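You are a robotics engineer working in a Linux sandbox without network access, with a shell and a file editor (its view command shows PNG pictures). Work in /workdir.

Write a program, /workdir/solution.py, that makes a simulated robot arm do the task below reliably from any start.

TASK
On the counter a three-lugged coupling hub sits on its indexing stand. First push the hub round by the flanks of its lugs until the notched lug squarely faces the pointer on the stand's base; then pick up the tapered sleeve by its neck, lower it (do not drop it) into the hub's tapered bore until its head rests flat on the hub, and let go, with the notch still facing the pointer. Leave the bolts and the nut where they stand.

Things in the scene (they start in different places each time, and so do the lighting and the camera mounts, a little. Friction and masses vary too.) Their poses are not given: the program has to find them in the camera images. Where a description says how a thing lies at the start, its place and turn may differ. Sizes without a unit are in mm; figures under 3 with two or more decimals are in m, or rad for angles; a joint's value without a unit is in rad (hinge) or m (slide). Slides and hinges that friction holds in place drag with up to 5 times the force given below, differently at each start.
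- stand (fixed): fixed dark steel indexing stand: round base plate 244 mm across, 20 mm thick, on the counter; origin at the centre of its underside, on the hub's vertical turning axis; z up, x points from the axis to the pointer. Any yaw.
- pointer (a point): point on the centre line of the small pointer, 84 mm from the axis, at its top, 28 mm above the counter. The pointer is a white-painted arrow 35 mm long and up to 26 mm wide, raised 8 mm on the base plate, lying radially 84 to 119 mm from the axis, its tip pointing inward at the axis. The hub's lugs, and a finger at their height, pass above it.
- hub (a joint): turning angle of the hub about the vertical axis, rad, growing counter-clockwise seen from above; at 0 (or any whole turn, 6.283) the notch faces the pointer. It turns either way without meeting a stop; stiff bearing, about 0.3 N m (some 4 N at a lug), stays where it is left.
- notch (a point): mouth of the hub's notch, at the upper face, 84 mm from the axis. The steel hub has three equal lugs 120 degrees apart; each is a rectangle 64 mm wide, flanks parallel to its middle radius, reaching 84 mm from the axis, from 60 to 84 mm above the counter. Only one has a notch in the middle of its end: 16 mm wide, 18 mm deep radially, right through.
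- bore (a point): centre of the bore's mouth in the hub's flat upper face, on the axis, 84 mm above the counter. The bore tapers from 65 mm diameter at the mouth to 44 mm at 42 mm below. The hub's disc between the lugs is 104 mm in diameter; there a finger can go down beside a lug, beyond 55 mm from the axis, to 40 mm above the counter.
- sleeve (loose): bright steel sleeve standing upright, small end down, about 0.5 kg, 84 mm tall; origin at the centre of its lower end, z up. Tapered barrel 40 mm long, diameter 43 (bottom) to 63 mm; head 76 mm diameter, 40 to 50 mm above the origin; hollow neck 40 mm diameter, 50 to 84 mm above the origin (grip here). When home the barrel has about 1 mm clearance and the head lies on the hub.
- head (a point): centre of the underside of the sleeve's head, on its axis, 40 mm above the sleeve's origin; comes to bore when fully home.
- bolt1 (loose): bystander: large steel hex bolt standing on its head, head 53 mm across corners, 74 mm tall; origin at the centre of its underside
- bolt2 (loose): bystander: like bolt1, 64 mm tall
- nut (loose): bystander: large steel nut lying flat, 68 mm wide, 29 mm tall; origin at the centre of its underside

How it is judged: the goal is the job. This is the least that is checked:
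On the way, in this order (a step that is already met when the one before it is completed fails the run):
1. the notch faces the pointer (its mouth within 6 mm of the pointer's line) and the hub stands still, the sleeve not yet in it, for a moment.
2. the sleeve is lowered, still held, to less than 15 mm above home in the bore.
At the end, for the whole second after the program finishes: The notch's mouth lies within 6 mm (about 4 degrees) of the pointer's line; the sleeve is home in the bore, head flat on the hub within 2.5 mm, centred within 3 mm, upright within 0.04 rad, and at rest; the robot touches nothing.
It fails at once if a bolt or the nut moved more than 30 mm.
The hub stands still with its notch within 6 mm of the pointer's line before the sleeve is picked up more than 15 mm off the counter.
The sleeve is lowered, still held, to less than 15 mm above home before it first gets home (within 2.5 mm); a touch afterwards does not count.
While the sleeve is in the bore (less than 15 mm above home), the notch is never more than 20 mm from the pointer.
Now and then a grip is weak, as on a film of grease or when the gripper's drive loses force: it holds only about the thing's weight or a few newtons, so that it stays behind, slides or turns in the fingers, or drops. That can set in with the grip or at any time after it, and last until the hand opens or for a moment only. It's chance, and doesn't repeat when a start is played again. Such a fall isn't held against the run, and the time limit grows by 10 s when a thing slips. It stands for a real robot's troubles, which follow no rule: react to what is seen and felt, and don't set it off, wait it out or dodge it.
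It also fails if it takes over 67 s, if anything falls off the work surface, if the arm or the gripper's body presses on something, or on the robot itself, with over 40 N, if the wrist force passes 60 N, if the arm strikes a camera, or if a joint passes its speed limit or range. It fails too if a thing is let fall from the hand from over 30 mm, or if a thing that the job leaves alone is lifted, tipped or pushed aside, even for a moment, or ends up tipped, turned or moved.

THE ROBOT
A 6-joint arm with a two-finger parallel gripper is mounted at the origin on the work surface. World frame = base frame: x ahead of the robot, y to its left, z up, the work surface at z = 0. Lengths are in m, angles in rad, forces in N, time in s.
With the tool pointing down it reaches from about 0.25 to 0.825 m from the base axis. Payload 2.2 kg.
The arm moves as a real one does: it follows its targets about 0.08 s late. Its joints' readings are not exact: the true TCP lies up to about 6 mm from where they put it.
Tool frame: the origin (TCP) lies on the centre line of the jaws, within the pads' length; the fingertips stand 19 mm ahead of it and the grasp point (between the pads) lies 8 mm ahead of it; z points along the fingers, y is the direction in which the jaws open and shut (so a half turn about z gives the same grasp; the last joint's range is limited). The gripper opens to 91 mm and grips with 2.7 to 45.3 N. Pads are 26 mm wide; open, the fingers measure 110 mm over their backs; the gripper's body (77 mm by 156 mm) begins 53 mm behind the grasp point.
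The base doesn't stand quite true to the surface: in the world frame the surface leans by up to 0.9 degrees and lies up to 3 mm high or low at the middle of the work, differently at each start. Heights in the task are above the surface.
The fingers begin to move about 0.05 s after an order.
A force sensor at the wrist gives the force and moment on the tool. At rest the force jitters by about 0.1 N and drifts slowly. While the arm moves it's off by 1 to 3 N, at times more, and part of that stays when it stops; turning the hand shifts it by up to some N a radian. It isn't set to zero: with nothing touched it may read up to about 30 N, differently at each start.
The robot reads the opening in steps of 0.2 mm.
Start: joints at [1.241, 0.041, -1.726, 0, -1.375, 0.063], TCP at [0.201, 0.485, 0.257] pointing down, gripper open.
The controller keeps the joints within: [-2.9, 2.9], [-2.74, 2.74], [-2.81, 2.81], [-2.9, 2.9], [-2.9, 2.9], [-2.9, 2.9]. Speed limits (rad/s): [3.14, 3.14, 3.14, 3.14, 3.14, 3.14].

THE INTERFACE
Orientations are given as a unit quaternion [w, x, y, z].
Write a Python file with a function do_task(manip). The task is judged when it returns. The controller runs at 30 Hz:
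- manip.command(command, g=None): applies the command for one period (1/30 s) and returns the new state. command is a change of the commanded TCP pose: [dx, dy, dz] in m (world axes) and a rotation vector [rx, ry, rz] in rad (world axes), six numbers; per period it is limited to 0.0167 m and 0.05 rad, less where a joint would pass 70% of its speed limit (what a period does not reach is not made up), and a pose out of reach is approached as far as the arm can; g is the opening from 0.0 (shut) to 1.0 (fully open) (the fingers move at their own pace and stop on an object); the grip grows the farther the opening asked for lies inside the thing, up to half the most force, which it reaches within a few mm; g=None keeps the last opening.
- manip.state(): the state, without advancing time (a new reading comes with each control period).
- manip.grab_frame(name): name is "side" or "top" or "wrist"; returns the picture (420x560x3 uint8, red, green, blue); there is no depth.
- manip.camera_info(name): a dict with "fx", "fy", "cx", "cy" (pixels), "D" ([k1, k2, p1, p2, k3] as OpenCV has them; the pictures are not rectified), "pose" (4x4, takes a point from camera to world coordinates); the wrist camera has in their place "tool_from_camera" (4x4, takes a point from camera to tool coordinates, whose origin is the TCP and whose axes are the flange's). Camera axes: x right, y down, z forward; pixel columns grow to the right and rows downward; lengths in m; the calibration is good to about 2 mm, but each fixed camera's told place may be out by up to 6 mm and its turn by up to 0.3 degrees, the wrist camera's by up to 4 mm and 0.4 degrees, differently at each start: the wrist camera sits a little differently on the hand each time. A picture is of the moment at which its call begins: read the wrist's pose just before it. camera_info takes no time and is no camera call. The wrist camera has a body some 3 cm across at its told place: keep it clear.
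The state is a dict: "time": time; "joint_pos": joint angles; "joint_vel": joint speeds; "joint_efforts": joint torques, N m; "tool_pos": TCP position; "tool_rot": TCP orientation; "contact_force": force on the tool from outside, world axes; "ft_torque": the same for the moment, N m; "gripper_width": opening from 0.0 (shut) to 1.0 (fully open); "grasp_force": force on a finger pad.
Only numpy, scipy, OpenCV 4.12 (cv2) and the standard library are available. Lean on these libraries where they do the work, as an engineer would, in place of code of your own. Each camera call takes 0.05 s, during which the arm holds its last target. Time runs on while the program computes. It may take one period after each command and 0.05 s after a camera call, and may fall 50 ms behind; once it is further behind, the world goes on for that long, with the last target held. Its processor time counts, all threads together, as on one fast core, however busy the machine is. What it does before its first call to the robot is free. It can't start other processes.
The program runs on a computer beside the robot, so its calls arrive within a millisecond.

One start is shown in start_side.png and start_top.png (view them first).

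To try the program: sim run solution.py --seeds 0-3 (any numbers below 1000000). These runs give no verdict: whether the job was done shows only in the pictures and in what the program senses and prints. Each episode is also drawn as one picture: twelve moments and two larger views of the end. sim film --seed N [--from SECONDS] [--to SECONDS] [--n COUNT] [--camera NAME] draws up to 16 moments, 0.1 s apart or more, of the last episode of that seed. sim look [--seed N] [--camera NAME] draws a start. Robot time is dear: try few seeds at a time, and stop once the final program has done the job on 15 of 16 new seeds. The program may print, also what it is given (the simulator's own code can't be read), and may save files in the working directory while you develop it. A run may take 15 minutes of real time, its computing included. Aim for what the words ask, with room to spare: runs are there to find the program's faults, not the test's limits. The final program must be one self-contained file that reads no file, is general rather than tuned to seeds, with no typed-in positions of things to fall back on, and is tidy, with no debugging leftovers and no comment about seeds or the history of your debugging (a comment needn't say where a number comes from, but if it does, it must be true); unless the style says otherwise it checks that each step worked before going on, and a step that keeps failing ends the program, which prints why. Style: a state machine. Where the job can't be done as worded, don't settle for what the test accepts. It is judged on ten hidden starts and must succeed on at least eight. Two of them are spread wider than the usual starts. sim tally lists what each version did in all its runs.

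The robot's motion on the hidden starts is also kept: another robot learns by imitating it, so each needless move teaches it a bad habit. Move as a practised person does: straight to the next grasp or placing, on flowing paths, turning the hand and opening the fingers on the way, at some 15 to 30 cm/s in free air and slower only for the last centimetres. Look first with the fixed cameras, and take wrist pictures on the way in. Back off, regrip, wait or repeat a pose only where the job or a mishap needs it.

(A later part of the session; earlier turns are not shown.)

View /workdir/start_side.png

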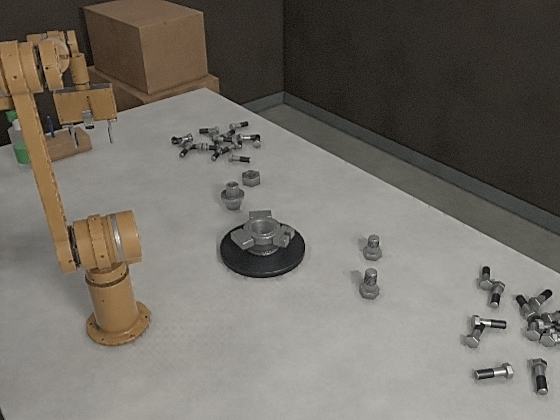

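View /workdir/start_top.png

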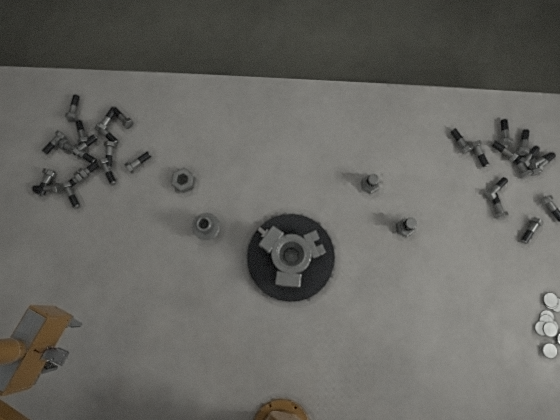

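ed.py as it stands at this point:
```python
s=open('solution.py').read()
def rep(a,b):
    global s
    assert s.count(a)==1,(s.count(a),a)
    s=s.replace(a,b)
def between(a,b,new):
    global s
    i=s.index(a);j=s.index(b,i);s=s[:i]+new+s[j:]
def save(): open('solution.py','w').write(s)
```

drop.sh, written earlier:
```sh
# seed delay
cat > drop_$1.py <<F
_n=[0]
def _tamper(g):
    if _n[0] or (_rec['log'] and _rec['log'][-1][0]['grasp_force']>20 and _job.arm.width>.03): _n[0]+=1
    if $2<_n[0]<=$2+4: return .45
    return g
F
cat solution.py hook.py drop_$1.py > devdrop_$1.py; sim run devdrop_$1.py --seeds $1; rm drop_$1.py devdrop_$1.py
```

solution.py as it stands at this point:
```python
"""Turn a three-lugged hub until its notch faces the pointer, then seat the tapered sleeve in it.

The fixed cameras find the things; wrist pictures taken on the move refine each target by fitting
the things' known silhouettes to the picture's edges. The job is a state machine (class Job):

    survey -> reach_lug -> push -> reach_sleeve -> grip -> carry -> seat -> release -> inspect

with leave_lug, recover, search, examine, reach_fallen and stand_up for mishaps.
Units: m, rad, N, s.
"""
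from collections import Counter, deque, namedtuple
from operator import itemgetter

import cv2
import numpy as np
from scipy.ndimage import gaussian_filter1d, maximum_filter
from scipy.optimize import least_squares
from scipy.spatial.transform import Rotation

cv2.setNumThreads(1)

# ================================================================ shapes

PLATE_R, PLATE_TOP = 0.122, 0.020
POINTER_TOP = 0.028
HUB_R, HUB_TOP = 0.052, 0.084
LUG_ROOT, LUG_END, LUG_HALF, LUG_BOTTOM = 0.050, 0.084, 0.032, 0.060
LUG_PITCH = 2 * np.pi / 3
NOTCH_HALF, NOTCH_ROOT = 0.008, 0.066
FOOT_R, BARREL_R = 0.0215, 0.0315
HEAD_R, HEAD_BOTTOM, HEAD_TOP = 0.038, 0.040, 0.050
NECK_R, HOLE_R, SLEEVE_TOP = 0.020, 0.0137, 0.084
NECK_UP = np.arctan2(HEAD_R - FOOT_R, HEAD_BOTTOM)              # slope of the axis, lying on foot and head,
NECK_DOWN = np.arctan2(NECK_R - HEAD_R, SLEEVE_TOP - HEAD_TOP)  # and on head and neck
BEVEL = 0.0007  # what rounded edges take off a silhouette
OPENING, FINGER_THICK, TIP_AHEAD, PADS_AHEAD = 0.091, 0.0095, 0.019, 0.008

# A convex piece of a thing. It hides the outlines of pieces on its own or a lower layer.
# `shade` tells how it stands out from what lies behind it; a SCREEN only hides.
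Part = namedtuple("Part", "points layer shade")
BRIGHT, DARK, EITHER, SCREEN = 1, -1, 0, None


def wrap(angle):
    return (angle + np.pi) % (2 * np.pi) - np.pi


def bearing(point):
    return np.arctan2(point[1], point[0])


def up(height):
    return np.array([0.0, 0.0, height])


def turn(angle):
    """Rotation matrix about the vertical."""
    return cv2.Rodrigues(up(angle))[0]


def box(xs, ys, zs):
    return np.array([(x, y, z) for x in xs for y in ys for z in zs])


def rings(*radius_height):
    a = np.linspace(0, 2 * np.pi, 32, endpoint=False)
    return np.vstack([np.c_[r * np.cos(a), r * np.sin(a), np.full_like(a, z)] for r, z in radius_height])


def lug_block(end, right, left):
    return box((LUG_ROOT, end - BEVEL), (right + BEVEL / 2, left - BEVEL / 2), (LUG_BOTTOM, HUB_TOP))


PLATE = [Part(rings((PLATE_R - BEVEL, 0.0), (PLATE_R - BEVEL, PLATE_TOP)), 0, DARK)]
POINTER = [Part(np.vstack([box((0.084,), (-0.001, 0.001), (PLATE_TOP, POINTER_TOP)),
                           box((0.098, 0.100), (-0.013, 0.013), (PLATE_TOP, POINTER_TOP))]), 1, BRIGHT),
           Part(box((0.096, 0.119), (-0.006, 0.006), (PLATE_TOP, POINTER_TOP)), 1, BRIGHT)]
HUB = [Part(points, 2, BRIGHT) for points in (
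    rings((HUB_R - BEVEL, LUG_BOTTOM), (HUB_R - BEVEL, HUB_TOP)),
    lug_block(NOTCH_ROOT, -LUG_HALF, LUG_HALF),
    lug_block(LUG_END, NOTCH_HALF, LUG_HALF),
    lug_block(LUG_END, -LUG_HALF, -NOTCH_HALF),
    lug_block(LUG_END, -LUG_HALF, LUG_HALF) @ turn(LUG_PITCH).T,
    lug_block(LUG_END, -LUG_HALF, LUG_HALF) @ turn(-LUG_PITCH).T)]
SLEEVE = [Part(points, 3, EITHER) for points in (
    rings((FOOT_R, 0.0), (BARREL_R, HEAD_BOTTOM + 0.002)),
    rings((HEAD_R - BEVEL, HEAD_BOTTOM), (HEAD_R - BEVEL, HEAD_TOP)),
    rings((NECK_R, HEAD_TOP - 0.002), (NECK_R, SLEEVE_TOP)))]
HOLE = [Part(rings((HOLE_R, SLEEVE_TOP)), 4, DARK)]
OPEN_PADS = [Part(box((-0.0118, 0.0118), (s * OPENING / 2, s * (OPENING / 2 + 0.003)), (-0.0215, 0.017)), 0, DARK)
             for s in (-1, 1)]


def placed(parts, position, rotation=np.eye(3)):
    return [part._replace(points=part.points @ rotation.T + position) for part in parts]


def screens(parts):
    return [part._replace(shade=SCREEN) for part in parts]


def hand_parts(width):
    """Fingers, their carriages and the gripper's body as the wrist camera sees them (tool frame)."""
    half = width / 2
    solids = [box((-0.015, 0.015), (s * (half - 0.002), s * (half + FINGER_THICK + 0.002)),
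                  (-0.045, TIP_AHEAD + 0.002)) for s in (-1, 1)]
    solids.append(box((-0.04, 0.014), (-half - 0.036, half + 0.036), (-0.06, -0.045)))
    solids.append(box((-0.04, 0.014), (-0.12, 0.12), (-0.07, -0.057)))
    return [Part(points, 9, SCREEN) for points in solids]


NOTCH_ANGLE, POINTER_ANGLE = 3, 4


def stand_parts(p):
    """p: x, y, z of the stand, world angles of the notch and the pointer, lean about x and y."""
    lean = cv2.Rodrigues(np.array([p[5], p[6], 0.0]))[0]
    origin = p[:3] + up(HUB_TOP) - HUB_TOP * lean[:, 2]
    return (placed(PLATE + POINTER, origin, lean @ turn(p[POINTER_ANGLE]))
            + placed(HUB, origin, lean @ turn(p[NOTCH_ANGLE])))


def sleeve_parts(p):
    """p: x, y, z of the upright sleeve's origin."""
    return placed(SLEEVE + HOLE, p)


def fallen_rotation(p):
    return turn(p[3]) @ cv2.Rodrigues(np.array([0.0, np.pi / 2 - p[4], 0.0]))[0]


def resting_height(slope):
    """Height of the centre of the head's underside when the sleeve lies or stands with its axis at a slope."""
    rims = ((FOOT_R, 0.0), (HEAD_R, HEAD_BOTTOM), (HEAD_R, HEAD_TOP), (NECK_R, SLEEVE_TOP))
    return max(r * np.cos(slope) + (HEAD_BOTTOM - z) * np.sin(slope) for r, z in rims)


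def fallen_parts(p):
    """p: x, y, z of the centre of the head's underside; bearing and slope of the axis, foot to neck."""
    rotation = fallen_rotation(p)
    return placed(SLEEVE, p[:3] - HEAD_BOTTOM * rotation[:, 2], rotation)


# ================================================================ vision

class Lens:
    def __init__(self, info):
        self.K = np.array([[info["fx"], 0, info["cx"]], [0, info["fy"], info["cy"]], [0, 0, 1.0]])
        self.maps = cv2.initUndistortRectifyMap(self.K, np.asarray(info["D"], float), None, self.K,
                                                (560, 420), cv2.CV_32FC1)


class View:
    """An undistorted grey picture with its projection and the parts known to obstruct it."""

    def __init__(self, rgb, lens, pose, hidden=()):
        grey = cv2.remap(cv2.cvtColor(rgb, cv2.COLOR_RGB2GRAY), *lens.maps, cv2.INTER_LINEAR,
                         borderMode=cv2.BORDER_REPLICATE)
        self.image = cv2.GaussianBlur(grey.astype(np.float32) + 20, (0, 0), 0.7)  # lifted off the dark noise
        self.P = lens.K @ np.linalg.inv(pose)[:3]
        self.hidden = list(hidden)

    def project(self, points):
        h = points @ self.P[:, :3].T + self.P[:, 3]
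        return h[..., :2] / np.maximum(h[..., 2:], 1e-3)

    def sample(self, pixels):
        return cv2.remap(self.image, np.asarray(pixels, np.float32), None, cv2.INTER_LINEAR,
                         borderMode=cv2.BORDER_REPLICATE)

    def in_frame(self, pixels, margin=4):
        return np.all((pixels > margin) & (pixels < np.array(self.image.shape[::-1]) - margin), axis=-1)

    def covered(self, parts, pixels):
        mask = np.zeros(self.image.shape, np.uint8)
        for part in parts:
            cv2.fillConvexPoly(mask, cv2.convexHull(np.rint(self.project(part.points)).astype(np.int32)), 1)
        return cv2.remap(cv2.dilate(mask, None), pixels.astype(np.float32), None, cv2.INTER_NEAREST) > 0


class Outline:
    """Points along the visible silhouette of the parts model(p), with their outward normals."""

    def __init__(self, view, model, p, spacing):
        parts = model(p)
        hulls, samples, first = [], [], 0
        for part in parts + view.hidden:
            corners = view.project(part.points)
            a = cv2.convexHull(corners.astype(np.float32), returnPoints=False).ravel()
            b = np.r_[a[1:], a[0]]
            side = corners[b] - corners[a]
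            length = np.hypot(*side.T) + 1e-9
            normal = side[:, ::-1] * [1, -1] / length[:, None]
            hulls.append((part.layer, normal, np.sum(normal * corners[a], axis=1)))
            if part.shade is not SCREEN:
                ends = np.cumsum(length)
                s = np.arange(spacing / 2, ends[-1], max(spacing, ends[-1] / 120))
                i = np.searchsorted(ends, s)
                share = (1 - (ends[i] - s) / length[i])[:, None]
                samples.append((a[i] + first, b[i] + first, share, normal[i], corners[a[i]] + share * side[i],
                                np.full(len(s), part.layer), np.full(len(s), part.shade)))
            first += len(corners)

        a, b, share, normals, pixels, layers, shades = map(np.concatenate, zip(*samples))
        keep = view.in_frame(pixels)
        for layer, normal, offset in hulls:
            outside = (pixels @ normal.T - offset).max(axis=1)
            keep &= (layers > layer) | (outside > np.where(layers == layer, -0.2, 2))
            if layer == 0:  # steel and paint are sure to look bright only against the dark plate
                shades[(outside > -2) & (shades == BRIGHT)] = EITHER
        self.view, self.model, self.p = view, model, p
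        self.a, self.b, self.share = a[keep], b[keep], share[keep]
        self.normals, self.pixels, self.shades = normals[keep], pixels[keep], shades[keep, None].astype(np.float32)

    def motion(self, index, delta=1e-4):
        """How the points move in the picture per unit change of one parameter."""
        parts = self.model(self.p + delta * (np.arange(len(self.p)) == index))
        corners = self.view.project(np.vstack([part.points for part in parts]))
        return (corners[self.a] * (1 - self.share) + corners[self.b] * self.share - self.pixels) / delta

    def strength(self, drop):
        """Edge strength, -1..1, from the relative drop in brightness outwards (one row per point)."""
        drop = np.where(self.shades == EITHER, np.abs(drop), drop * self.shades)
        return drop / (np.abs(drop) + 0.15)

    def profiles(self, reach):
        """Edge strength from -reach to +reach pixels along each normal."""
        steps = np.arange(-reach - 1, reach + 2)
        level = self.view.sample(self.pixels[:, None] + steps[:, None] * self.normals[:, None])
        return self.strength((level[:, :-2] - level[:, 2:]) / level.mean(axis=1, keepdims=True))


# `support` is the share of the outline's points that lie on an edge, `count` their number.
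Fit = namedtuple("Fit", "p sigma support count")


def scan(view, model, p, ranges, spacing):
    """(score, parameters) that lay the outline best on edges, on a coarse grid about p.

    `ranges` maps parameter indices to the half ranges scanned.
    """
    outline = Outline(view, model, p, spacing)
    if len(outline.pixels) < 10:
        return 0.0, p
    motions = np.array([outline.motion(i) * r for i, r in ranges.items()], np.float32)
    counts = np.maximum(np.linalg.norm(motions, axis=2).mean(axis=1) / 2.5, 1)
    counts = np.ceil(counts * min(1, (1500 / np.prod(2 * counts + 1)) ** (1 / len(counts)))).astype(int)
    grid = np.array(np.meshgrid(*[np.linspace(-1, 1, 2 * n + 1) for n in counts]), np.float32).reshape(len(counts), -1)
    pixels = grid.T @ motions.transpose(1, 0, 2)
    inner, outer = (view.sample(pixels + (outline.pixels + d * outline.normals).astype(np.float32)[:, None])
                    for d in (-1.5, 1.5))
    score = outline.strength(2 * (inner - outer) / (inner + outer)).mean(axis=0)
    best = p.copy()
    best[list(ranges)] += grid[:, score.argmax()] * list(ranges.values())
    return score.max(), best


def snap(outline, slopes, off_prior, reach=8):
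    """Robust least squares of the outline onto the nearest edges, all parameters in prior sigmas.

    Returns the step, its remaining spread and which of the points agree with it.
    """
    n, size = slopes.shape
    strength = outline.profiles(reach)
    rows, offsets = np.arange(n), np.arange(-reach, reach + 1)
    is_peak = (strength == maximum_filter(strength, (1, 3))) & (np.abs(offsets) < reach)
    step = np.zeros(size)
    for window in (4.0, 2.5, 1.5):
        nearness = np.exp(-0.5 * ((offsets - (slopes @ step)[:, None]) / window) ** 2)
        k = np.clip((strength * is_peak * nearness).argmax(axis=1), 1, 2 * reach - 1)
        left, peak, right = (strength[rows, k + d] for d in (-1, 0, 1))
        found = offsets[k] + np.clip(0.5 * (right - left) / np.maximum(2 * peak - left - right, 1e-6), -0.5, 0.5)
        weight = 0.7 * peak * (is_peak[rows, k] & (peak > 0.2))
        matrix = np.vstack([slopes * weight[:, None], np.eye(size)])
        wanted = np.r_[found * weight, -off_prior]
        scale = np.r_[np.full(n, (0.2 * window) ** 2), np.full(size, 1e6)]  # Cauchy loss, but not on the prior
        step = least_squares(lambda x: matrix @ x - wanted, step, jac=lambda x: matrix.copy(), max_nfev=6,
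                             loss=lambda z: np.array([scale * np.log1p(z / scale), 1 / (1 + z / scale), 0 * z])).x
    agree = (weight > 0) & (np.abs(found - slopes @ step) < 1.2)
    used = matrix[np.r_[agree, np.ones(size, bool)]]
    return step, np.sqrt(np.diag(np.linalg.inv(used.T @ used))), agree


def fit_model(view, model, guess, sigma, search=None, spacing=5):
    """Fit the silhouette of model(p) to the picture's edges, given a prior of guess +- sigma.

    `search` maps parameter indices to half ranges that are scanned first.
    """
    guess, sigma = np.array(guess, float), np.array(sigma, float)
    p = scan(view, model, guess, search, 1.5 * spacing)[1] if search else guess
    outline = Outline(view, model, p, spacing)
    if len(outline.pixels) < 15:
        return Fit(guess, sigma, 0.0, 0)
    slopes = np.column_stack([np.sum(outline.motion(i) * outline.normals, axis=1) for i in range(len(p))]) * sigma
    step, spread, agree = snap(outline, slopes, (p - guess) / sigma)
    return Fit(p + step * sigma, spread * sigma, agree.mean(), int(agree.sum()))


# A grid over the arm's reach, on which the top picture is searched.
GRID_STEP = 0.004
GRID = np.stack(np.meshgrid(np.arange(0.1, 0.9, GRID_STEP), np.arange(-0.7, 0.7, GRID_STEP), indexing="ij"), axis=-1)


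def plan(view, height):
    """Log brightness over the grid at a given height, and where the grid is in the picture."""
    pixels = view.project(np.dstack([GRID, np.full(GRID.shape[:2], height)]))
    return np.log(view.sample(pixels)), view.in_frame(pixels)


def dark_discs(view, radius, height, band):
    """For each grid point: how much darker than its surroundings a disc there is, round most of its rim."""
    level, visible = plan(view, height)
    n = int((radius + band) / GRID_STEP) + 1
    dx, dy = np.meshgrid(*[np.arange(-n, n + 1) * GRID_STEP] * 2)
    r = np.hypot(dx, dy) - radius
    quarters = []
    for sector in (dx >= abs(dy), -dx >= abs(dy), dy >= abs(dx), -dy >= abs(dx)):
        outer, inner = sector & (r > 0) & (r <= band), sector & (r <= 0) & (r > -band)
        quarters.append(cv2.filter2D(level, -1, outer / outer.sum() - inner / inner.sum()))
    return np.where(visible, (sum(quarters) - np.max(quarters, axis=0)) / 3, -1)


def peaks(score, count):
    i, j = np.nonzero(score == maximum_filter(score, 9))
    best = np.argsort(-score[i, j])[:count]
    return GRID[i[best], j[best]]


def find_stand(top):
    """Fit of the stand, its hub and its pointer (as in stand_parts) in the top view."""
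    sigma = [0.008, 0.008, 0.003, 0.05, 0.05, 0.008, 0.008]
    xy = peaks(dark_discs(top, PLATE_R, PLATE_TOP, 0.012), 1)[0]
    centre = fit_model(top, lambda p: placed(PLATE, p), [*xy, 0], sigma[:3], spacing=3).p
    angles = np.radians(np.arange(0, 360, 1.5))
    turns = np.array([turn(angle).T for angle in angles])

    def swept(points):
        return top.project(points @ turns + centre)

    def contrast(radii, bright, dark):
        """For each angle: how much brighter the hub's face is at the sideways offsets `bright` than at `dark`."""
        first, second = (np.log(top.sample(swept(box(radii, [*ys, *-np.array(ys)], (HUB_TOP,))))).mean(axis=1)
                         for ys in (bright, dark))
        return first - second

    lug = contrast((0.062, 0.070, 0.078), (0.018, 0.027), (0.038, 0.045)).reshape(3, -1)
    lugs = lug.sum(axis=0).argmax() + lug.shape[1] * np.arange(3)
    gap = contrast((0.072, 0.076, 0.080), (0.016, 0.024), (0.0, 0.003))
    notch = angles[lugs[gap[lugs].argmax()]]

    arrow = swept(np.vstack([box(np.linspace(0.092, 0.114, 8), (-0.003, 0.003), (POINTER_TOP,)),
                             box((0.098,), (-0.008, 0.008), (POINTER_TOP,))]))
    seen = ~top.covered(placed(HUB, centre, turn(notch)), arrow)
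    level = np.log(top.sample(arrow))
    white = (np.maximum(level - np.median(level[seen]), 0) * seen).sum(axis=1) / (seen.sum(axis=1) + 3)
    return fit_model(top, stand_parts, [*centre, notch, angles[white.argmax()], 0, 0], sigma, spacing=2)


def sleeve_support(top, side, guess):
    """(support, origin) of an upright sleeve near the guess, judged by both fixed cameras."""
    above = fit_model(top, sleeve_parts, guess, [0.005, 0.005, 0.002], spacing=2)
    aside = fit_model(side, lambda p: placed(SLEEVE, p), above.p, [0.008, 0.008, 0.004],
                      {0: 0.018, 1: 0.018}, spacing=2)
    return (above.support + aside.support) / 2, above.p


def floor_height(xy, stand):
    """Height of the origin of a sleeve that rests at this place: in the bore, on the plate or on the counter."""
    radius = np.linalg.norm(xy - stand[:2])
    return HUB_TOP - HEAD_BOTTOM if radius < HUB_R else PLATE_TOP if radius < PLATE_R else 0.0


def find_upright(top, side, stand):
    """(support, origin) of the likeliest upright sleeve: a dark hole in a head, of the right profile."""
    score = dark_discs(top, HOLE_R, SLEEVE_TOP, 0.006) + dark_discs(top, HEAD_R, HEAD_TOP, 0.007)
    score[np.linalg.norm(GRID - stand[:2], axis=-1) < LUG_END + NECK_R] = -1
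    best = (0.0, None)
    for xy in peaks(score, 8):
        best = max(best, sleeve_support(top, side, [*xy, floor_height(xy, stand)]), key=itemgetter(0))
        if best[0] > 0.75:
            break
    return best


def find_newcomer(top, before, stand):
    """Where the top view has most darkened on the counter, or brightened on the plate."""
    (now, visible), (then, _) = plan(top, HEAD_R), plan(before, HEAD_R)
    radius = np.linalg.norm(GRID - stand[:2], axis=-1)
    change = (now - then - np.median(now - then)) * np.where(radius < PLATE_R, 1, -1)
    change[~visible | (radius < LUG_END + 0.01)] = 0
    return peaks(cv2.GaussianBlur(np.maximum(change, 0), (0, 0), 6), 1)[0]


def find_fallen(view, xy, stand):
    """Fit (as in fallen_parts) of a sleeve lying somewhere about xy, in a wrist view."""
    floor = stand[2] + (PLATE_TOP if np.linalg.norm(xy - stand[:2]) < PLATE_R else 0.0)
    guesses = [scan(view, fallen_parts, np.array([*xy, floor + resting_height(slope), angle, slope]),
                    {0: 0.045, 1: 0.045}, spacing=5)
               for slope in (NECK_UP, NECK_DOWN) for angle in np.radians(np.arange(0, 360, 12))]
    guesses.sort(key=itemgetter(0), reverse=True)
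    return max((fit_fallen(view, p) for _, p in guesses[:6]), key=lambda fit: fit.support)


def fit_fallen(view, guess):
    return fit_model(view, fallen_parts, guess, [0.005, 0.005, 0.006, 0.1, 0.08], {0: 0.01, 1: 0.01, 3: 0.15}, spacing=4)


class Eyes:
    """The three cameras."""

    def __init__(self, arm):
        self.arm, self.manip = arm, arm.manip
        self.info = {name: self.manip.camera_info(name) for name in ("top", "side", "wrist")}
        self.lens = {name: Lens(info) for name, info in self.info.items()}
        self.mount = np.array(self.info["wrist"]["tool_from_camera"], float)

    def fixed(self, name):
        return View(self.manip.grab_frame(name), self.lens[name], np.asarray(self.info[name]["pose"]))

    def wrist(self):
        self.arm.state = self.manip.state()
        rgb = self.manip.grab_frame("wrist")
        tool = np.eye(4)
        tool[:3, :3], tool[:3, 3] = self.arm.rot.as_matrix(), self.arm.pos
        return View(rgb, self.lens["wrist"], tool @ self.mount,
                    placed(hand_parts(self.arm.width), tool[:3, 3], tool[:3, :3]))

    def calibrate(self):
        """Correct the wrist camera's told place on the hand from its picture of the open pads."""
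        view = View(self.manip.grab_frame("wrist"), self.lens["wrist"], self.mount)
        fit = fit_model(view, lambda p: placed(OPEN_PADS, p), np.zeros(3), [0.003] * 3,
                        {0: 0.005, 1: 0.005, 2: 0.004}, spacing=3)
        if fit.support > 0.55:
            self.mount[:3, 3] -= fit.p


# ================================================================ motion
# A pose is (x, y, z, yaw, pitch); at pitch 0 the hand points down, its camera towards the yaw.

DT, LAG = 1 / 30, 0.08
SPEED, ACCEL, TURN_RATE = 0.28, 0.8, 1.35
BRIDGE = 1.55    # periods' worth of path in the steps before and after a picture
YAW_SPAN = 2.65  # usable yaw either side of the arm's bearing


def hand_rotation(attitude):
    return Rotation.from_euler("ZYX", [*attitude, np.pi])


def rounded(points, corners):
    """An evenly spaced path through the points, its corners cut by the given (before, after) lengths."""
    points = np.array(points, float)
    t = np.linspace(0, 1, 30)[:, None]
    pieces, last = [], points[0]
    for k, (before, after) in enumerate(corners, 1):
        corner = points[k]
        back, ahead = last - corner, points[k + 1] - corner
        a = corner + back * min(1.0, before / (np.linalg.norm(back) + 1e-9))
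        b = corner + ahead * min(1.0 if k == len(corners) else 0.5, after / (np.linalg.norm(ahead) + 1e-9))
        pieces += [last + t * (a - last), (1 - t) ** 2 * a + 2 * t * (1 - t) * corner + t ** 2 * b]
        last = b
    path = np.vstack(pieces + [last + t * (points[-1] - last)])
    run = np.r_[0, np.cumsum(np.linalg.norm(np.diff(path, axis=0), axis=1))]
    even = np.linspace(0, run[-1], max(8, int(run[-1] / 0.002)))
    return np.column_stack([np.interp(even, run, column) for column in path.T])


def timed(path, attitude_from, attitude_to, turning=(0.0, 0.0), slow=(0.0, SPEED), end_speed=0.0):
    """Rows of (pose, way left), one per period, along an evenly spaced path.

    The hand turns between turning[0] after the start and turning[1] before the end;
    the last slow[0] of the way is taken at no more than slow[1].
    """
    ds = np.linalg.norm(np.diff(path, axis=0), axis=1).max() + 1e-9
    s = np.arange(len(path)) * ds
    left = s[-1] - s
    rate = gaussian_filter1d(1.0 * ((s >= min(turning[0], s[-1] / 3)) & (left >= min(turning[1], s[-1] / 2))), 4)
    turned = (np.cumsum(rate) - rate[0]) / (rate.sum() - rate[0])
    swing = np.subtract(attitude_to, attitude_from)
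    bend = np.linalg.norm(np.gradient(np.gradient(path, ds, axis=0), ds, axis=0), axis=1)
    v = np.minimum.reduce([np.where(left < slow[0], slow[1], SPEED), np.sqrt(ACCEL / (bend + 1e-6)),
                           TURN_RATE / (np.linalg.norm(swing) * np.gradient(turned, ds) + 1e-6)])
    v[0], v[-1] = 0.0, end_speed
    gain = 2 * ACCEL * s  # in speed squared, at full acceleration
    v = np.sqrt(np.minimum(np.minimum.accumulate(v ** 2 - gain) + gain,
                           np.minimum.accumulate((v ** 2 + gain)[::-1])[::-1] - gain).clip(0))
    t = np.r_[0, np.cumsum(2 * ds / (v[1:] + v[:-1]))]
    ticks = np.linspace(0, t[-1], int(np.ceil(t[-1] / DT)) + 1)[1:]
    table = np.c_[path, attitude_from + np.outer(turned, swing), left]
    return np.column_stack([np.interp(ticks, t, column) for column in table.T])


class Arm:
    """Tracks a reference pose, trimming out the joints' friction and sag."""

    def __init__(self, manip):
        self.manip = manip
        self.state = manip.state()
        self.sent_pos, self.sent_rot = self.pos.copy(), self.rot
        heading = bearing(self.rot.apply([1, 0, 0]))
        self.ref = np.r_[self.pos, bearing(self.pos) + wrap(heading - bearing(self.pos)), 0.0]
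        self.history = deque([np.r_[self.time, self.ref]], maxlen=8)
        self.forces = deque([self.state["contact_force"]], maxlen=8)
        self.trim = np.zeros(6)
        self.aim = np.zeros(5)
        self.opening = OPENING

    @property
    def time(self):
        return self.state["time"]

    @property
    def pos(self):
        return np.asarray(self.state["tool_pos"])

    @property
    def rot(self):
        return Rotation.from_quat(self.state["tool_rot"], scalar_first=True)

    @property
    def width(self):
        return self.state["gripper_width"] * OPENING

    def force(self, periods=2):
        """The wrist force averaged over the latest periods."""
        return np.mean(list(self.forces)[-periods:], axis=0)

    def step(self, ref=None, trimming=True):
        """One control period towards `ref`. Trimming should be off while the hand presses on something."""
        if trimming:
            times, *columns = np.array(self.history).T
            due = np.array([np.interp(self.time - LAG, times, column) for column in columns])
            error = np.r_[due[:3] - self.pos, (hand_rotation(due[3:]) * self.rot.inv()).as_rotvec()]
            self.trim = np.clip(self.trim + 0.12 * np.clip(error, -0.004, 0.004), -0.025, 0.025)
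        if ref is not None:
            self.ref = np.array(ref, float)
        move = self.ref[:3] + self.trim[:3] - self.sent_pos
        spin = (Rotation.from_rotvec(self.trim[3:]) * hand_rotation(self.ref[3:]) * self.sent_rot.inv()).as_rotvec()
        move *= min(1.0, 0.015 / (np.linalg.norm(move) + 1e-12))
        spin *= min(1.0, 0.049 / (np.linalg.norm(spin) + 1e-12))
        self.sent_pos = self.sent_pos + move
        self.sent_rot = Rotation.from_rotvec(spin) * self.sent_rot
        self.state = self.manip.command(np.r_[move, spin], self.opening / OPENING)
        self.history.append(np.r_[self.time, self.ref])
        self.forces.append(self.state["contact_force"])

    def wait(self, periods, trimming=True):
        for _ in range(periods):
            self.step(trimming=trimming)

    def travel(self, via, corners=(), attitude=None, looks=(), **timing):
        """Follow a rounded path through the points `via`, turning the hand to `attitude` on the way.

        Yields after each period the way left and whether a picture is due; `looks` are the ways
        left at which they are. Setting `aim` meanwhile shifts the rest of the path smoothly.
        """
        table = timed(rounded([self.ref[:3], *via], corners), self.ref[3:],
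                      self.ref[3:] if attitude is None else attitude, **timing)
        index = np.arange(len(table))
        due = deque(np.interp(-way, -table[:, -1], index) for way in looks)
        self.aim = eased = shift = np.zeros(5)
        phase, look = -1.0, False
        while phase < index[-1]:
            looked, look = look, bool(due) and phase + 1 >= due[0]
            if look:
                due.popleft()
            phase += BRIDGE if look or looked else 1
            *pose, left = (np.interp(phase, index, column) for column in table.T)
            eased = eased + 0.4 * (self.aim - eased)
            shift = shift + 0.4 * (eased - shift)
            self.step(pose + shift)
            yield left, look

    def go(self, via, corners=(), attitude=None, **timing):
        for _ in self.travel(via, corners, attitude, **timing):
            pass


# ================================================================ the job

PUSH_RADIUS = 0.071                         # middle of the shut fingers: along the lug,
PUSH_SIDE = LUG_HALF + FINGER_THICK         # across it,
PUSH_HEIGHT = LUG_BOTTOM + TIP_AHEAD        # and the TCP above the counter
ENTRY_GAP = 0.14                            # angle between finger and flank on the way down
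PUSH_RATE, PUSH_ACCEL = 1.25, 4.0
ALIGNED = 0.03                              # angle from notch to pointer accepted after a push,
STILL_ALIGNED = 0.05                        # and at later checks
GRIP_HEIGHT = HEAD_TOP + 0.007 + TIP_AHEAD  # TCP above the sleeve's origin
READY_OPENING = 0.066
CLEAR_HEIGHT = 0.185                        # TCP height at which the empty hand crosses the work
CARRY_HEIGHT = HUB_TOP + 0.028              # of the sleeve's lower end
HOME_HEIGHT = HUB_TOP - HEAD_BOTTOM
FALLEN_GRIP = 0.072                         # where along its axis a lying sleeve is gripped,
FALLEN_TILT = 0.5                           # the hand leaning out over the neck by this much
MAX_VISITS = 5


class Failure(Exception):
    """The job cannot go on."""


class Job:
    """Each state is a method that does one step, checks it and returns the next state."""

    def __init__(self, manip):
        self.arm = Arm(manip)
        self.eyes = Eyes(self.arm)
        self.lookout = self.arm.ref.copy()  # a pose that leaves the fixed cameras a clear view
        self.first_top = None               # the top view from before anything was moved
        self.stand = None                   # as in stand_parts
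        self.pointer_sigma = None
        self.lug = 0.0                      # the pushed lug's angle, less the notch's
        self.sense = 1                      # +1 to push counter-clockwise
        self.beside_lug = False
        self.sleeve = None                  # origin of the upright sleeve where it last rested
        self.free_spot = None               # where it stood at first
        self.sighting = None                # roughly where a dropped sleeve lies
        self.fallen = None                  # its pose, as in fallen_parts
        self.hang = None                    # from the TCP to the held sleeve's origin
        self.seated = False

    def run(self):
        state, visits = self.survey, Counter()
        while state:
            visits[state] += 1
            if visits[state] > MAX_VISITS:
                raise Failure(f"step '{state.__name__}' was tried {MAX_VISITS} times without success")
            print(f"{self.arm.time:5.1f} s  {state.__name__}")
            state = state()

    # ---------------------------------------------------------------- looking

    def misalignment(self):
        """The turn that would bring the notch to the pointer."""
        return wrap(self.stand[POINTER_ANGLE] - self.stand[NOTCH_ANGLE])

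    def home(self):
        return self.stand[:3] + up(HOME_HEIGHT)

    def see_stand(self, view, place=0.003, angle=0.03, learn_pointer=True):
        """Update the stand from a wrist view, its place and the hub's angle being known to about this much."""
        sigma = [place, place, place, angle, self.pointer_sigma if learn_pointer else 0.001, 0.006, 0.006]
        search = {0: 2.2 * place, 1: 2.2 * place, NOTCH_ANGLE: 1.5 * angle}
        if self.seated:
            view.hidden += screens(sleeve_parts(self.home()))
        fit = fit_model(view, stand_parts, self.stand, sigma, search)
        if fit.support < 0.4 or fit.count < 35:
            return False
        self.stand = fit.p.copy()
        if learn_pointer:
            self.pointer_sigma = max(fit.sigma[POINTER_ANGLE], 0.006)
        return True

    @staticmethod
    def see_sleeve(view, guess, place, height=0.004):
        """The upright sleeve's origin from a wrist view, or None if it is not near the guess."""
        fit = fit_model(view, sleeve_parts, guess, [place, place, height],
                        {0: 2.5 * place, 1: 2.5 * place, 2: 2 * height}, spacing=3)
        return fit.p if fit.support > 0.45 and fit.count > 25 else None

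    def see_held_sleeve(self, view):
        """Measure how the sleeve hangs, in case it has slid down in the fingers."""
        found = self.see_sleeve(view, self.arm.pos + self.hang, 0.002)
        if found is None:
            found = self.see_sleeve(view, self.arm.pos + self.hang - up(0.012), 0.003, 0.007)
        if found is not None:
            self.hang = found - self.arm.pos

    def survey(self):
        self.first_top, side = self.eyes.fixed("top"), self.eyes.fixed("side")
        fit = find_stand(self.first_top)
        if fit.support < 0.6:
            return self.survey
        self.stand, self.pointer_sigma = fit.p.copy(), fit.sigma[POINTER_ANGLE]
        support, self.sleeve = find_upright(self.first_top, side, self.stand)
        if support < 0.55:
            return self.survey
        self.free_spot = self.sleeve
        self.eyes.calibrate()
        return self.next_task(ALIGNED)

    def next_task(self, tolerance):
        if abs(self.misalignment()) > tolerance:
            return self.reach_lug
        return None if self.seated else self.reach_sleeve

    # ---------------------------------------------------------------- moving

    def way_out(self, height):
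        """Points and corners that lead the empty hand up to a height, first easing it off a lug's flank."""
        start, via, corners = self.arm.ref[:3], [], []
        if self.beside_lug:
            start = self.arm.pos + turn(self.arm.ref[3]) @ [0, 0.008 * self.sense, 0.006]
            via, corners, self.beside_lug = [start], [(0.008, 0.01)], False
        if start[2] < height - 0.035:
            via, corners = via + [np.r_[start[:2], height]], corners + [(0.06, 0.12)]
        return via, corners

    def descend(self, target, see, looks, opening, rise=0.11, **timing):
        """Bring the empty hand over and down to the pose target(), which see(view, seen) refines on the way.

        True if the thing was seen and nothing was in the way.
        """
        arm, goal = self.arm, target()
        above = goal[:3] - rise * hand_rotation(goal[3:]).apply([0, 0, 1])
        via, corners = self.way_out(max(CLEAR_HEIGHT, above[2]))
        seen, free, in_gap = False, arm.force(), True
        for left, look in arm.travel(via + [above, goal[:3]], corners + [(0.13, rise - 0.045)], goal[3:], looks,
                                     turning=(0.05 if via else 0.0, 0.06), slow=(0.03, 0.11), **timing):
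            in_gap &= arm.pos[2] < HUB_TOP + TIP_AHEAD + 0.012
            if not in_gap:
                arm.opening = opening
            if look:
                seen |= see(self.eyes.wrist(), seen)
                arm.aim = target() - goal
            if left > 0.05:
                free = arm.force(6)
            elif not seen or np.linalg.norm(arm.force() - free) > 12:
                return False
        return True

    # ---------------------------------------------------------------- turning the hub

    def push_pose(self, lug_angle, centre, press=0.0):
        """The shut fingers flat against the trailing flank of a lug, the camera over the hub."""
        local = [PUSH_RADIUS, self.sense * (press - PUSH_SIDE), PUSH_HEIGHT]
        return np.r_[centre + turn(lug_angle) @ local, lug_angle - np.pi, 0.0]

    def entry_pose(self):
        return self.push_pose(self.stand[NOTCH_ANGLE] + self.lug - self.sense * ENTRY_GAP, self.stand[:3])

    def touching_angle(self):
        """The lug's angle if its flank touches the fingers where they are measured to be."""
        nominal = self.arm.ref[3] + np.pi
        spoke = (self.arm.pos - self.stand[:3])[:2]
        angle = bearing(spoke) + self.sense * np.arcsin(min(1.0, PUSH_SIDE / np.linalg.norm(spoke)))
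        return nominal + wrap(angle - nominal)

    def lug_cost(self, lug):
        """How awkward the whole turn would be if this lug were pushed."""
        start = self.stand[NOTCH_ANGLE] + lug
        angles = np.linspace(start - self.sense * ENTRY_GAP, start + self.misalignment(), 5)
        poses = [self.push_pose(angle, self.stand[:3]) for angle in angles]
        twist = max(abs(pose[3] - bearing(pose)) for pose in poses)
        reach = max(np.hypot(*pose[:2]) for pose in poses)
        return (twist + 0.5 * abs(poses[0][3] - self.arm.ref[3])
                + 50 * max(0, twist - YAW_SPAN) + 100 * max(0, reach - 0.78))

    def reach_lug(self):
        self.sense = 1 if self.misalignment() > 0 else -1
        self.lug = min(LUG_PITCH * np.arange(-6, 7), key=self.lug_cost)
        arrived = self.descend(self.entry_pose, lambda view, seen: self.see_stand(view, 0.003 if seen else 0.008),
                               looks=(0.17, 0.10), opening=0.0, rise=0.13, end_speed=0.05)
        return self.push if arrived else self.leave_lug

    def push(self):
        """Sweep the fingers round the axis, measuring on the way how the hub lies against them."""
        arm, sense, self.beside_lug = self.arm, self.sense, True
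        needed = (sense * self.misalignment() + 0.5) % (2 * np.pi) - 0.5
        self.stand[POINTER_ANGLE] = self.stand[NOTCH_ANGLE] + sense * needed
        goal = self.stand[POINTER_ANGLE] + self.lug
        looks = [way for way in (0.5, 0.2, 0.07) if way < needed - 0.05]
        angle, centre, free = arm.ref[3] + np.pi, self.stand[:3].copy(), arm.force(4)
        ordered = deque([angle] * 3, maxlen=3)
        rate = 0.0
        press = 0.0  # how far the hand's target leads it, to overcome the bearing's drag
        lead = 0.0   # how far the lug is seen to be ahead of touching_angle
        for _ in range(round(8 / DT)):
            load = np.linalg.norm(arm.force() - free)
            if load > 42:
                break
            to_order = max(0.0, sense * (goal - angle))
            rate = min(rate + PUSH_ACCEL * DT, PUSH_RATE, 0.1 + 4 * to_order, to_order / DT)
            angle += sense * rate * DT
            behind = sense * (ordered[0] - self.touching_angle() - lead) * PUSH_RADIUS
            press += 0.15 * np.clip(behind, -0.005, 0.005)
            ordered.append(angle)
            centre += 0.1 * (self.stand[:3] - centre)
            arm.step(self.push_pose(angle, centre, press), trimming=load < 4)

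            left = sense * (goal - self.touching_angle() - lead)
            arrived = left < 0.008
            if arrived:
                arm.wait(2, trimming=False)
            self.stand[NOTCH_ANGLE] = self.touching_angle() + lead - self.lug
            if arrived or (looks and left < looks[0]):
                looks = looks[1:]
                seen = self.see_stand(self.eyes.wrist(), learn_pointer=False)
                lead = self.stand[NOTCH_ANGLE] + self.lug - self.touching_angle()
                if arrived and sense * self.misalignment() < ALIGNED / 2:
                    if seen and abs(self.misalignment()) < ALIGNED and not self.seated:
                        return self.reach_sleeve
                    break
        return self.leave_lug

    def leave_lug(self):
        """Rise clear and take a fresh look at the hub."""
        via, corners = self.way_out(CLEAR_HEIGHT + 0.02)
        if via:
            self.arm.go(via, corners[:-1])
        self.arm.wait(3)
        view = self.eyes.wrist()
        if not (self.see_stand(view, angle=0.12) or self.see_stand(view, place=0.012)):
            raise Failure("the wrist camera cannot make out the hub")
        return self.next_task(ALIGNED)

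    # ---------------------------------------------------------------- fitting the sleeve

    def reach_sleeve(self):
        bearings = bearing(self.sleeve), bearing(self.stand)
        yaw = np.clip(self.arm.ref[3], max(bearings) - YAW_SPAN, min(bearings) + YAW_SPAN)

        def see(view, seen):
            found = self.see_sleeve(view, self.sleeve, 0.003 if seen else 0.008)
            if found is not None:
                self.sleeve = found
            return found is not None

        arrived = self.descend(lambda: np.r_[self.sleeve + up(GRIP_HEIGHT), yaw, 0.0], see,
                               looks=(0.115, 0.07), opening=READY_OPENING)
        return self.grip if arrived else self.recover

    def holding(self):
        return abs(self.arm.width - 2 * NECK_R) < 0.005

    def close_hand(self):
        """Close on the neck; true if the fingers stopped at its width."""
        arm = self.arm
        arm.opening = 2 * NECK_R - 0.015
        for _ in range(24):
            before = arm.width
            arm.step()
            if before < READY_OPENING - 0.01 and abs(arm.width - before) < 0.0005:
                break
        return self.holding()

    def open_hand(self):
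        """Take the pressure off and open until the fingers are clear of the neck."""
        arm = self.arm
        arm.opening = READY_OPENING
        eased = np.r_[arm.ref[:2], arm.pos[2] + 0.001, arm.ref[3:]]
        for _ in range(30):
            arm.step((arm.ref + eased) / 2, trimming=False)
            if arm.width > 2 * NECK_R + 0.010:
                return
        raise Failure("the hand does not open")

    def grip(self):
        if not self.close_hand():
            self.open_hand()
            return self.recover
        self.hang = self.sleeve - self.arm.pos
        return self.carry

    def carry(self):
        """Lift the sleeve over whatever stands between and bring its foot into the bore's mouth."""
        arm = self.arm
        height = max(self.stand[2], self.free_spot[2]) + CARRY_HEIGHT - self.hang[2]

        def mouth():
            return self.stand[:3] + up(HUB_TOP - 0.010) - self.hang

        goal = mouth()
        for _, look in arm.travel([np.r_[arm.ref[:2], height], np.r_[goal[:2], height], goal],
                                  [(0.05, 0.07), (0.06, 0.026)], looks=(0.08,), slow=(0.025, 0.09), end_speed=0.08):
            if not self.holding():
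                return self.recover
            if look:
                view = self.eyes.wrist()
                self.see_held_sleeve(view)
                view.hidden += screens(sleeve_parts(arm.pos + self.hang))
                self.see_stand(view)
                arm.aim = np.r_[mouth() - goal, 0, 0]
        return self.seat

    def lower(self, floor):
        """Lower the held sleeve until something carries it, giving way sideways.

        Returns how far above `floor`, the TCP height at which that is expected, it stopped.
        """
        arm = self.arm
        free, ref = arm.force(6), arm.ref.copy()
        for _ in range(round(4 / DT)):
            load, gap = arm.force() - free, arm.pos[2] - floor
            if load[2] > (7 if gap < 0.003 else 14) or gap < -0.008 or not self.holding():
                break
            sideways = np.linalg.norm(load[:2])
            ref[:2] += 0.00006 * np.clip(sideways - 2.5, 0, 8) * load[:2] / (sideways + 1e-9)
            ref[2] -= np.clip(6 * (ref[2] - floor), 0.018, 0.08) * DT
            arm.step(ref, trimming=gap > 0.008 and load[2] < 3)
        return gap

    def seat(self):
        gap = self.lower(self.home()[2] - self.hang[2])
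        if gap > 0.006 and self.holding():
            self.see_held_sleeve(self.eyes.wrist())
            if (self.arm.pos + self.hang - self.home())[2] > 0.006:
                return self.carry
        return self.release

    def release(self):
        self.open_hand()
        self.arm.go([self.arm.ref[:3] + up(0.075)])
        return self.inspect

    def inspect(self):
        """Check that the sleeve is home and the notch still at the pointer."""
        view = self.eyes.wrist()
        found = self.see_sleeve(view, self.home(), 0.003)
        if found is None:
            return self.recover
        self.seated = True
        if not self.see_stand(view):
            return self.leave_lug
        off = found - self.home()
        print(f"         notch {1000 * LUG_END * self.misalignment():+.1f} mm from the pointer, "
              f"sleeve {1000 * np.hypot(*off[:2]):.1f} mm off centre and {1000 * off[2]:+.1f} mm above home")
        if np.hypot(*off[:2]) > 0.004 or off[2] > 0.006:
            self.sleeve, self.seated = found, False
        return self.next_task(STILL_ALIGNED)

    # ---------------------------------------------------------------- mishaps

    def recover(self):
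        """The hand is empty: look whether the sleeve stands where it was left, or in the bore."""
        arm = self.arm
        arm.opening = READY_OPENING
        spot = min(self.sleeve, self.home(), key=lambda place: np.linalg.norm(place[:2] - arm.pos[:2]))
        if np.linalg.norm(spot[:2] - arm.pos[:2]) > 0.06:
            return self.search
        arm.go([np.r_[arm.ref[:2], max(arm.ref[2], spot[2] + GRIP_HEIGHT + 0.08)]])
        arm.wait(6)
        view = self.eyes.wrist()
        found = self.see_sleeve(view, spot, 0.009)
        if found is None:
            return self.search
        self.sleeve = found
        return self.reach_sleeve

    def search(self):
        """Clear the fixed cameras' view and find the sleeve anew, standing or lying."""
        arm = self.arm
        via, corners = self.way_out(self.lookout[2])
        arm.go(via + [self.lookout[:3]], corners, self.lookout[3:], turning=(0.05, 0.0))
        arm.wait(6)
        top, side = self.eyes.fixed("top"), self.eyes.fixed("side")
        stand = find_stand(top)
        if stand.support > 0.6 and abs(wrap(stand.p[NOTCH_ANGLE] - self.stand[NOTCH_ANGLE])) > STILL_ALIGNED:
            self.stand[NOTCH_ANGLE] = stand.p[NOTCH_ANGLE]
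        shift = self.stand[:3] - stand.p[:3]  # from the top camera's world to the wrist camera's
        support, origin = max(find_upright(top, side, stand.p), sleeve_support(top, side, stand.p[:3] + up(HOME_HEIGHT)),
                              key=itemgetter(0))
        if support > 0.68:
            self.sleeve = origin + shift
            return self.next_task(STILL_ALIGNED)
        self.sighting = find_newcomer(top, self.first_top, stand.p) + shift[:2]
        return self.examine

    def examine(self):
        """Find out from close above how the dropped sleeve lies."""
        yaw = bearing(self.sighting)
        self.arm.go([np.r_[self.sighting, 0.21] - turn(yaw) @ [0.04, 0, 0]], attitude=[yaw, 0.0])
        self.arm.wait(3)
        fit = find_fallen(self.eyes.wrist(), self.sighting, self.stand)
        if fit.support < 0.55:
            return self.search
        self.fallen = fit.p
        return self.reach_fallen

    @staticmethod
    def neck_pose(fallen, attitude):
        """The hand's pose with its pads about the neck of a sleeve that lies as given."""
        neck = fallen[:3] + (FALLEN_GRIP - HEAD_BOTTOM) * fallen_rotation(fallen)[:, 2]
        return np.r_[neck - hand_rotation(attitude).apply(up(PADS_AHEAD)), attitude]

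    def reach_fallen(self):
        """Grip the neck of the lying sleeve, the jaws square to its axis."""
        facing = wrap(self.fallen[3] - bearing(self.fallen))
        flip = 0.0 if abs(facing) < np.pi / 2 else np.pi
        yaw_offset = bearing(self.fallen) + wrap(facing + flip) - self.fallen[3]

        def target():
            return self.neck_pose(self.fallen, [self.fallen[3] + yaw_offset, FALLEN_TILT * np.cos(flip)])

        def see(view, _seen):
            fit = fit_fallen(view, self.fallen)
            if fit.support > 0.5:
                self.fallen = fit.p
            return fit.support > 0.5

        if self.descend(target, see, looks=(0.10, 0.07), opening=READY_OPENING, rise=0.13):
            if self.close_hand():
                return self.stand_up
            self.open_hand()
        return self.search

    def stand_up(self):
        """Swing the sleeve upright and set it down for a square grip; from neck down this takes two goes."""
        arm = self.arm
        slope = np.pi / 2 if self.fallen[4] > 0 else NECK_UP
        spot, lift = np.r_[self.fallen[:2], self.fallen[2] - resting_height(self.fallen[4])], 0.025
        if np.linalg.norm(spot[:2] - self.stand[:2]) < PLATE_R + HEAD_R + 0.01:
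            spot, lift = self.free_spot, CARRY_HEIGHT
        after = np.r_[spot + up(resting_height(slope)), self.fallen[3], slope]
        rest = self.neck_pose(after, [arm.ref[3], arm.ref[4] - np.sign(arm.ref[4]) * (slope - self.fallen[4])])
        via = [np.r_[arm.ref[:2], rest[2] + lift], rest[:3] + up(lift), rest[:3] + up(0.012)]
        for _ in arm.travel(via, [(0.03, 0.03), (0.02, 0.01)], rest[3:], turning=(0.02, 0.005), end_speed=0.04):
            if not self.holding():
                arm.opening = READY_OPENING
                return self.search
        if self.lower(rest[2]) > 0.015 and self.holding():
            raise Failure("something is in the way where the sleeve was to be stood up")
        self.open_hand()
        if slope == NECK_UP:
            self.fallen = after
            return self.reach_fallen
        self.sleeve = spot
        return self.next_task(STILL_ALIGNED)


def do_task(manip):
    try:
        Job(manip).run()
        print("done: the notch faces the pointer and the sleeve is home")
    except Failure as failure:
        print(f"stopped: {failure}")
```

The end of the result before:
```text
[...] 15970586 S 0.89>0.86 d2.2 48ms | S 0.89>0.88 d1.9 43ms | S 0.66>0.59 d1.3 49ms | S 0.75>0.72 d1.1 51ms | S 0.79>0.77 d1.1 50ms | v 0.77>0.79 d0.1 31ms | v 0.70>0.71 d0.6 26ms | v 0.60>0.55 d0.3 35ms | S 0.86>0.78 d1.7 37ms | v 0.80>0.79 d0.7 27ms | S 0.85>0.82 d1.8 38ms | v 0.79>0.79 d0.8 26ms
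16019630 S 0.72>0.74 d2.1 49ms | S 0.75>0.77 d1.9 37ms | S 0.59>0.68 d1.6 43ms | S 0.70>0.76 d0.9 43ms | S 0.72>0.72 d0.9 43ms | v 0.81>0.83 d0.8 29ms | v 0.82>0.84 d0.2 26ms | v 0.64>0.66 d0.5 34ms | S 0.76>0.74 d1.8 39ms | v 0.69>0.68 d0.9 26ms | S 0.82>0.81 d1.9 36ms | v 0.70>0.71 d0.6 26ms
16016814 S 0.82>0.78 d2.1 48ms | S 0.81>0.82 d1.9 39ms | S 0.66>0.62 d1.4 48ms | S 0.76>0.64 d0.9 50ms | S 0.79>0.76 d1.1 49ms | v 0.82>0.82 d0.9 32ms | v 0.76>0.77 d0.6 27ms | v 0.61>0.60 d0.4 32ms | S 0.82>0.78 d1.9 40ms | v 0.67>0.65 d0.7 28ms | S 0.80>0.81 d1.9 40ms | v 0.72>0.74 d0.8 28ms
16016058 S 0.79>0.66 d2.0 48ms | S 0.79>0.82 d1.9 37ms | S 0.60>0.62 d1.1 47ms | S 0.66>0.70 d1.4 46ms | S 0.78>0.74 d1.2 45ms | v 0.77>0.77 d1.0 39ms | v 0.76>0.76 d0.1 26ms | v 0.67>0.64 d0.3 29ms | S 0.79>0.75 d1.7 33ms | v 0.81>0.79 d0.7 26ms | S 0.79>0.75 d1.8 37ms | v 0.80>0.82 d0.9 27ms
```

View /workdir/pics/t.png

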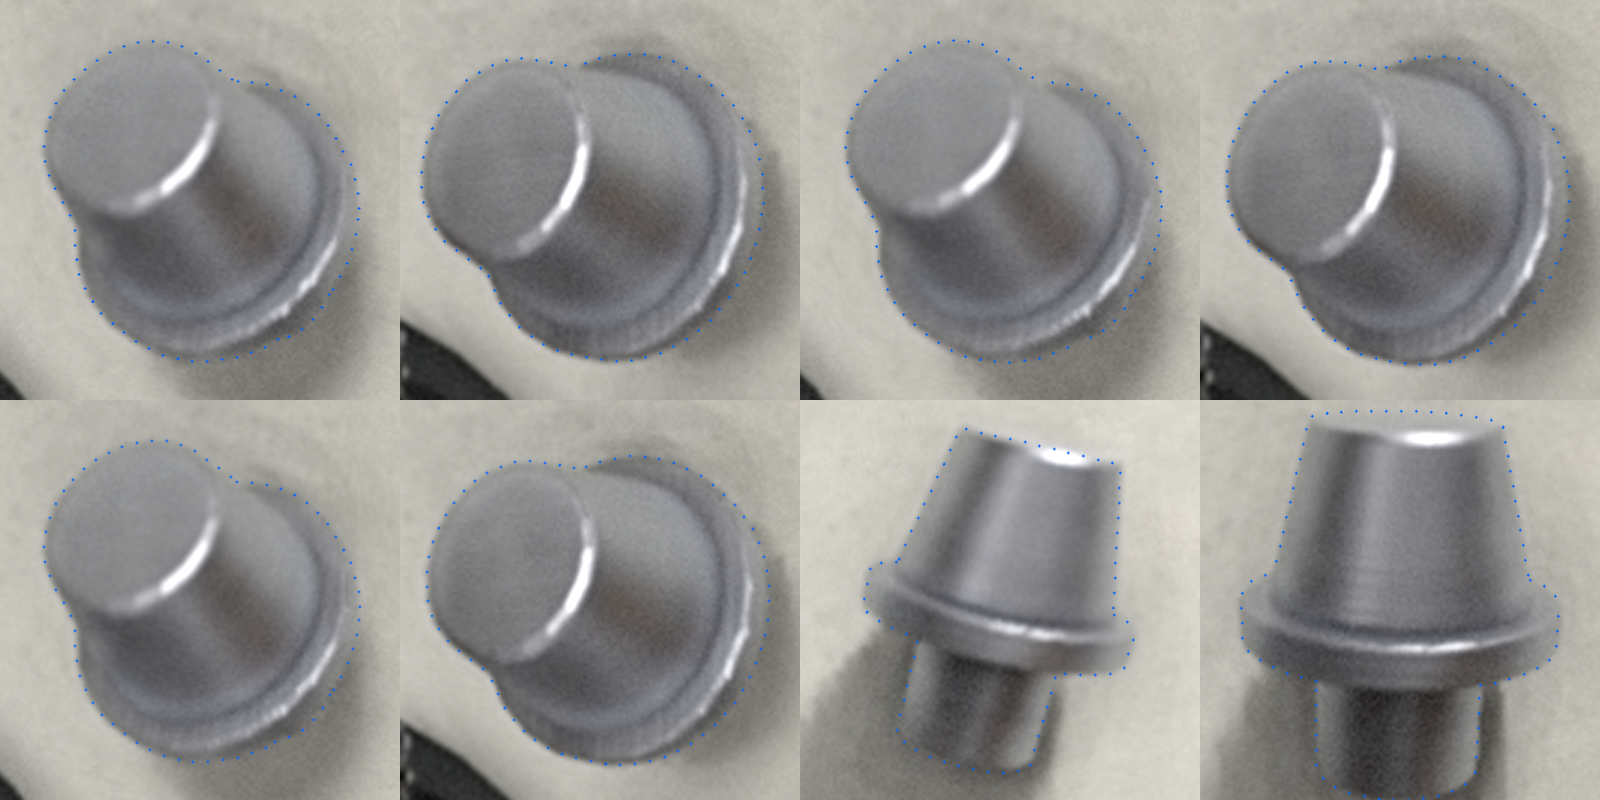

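```bash
cd /workdir; python3 - <<'E'
from ed import *
between("        found = self.see_sleeve(view, self.arm.pos + self.hang, 0.002)","        if found is not None:\n            self.hang",'''        found = self.see_sleeve(view, self.arm.pos + self.hang - up(0.010), 0.0015, 0.008)
''')
rep("CARRY_HEIGHT = HUB_TOP + 0.028","CARRY_HEIGHT = HUB_TOP + 0.030")
between("        for _, look in arm.travel([np.r_[arm.ref[:2], height]","        return self.seat",'''        via = [np.r_[arm.ref[:2], height], np.r_[goal[:2], height], goal]
        for left, look in arm.travel(via, [(0.05, 0.07), (0.06, 0.028)], looks=(0.125, 0.06),
                                     slow=(0.025, 0.09), end_speed=0.08):
            if not self.holding():
                return self.recover
            if look:
                view = self.eyes.wrist()
                if left > 0.08:
                    self.see_held_sleeve(view)
                else:
                    view.hidden += screens(sleeve_parts(arm.pos + self.hang))
                    self.see_stand(view)
                arm.aim = np.r_[mouth() - goal, 0, 0]
''')
save()
E
sed -i 's/\$2+4/$2+8/' drop.sh; sh drop.sh 8 30 & sh drop.sh 9 6 & sh drop.sh 10 40 & wait
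```

```text
seed 10: ran (13.67 s, 0.05 s of it while the program computed)
  peaks (forces smoothed over 0.04 s; joint_speed as a share of its limit): {'wrist_N': 45.77, 'joint_speed': 0.46}
  printed:
      0.0 s  survey
      0.0 s  reach_lug
      3.8 s  push
      7.2 s  reach_sleeve
      9.1 s  grip
      9.4 s  carry
     11.1 s  seat
     11.2 s  release
     12.2 s  inspect
             notch -0.4 mm from the pointer, sleeve 0.7 mm off centre and +0.9 mm above home
    done: the notch faces the pointer and the sleeve is home
    rec 16873450
seed 10 drawn, picture: /workdir/pics/film_25_10.png
1 run
seed 9: ran (15.37 s, 0.06 s of it while the program computed)
  peaks (forces smoothed over 0.04 s; joint_speed as a share of its limit): {'wrist_N': 37.31, 'joint_speed': 0.48}
  printed:
      0.0 s  survey
      0.0 s  reach_lug
      3.1 s  push
      5.8 s  reach_sleeve
      8.1 s  grip
      8.5 s  carry
      9.1 s  recover
      9.3 s  reach_sleeve
     10.3 s  grip
     10.7 s  carry
     12.5 s  seat
     13.1 s  release
     13.9 s  inspect
             notch -0.7 mm from the pointer, sleeve 1.6 mm off centre and +0.2 mm above home
    done: the notch faces the pointer and the sleeve is home
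    rec 16886542
seed 9 drawn, picture: /workdir/pics/film_24_9.png
1 run
seed 8: ran (29.89 s, 0.38 s of it while the program computed)
  peaks (forces smoothed over 0.04 s; joint_speed as a share of its limit): {'wrist_N': 24.26, 'joint_speed': 0.7}
  printed:
      0.0 s  survey
      0.0 s  reach_lug
      2.8 s  push
      4.8 s  reach_sleeve
      7.7 s  grip
      8.1 s  carry
      9.5 s  recover
      9.5 s  search
     12.7 s  examine
     15.3 s  reach_fallen
     17.2 s  stand_up
     19.1 s  reach_fallen
     21.2 s  stand_up
     23.3 s  reach_sleeve
     24.9 s  grip
     25.3 s  carry
     27.0 s  seat
     27.6 s  release
     28.4 s  inspect
             notch +0.3 mm from the pointer, sleeve 1.0 mm off centre and -0.3 mm above home
    done: the notch faces the pointer and the sleeve is home
    rec 16931833
seed 8 drawn, picture: /workdir/pics/film_26_8.png
1 run
```

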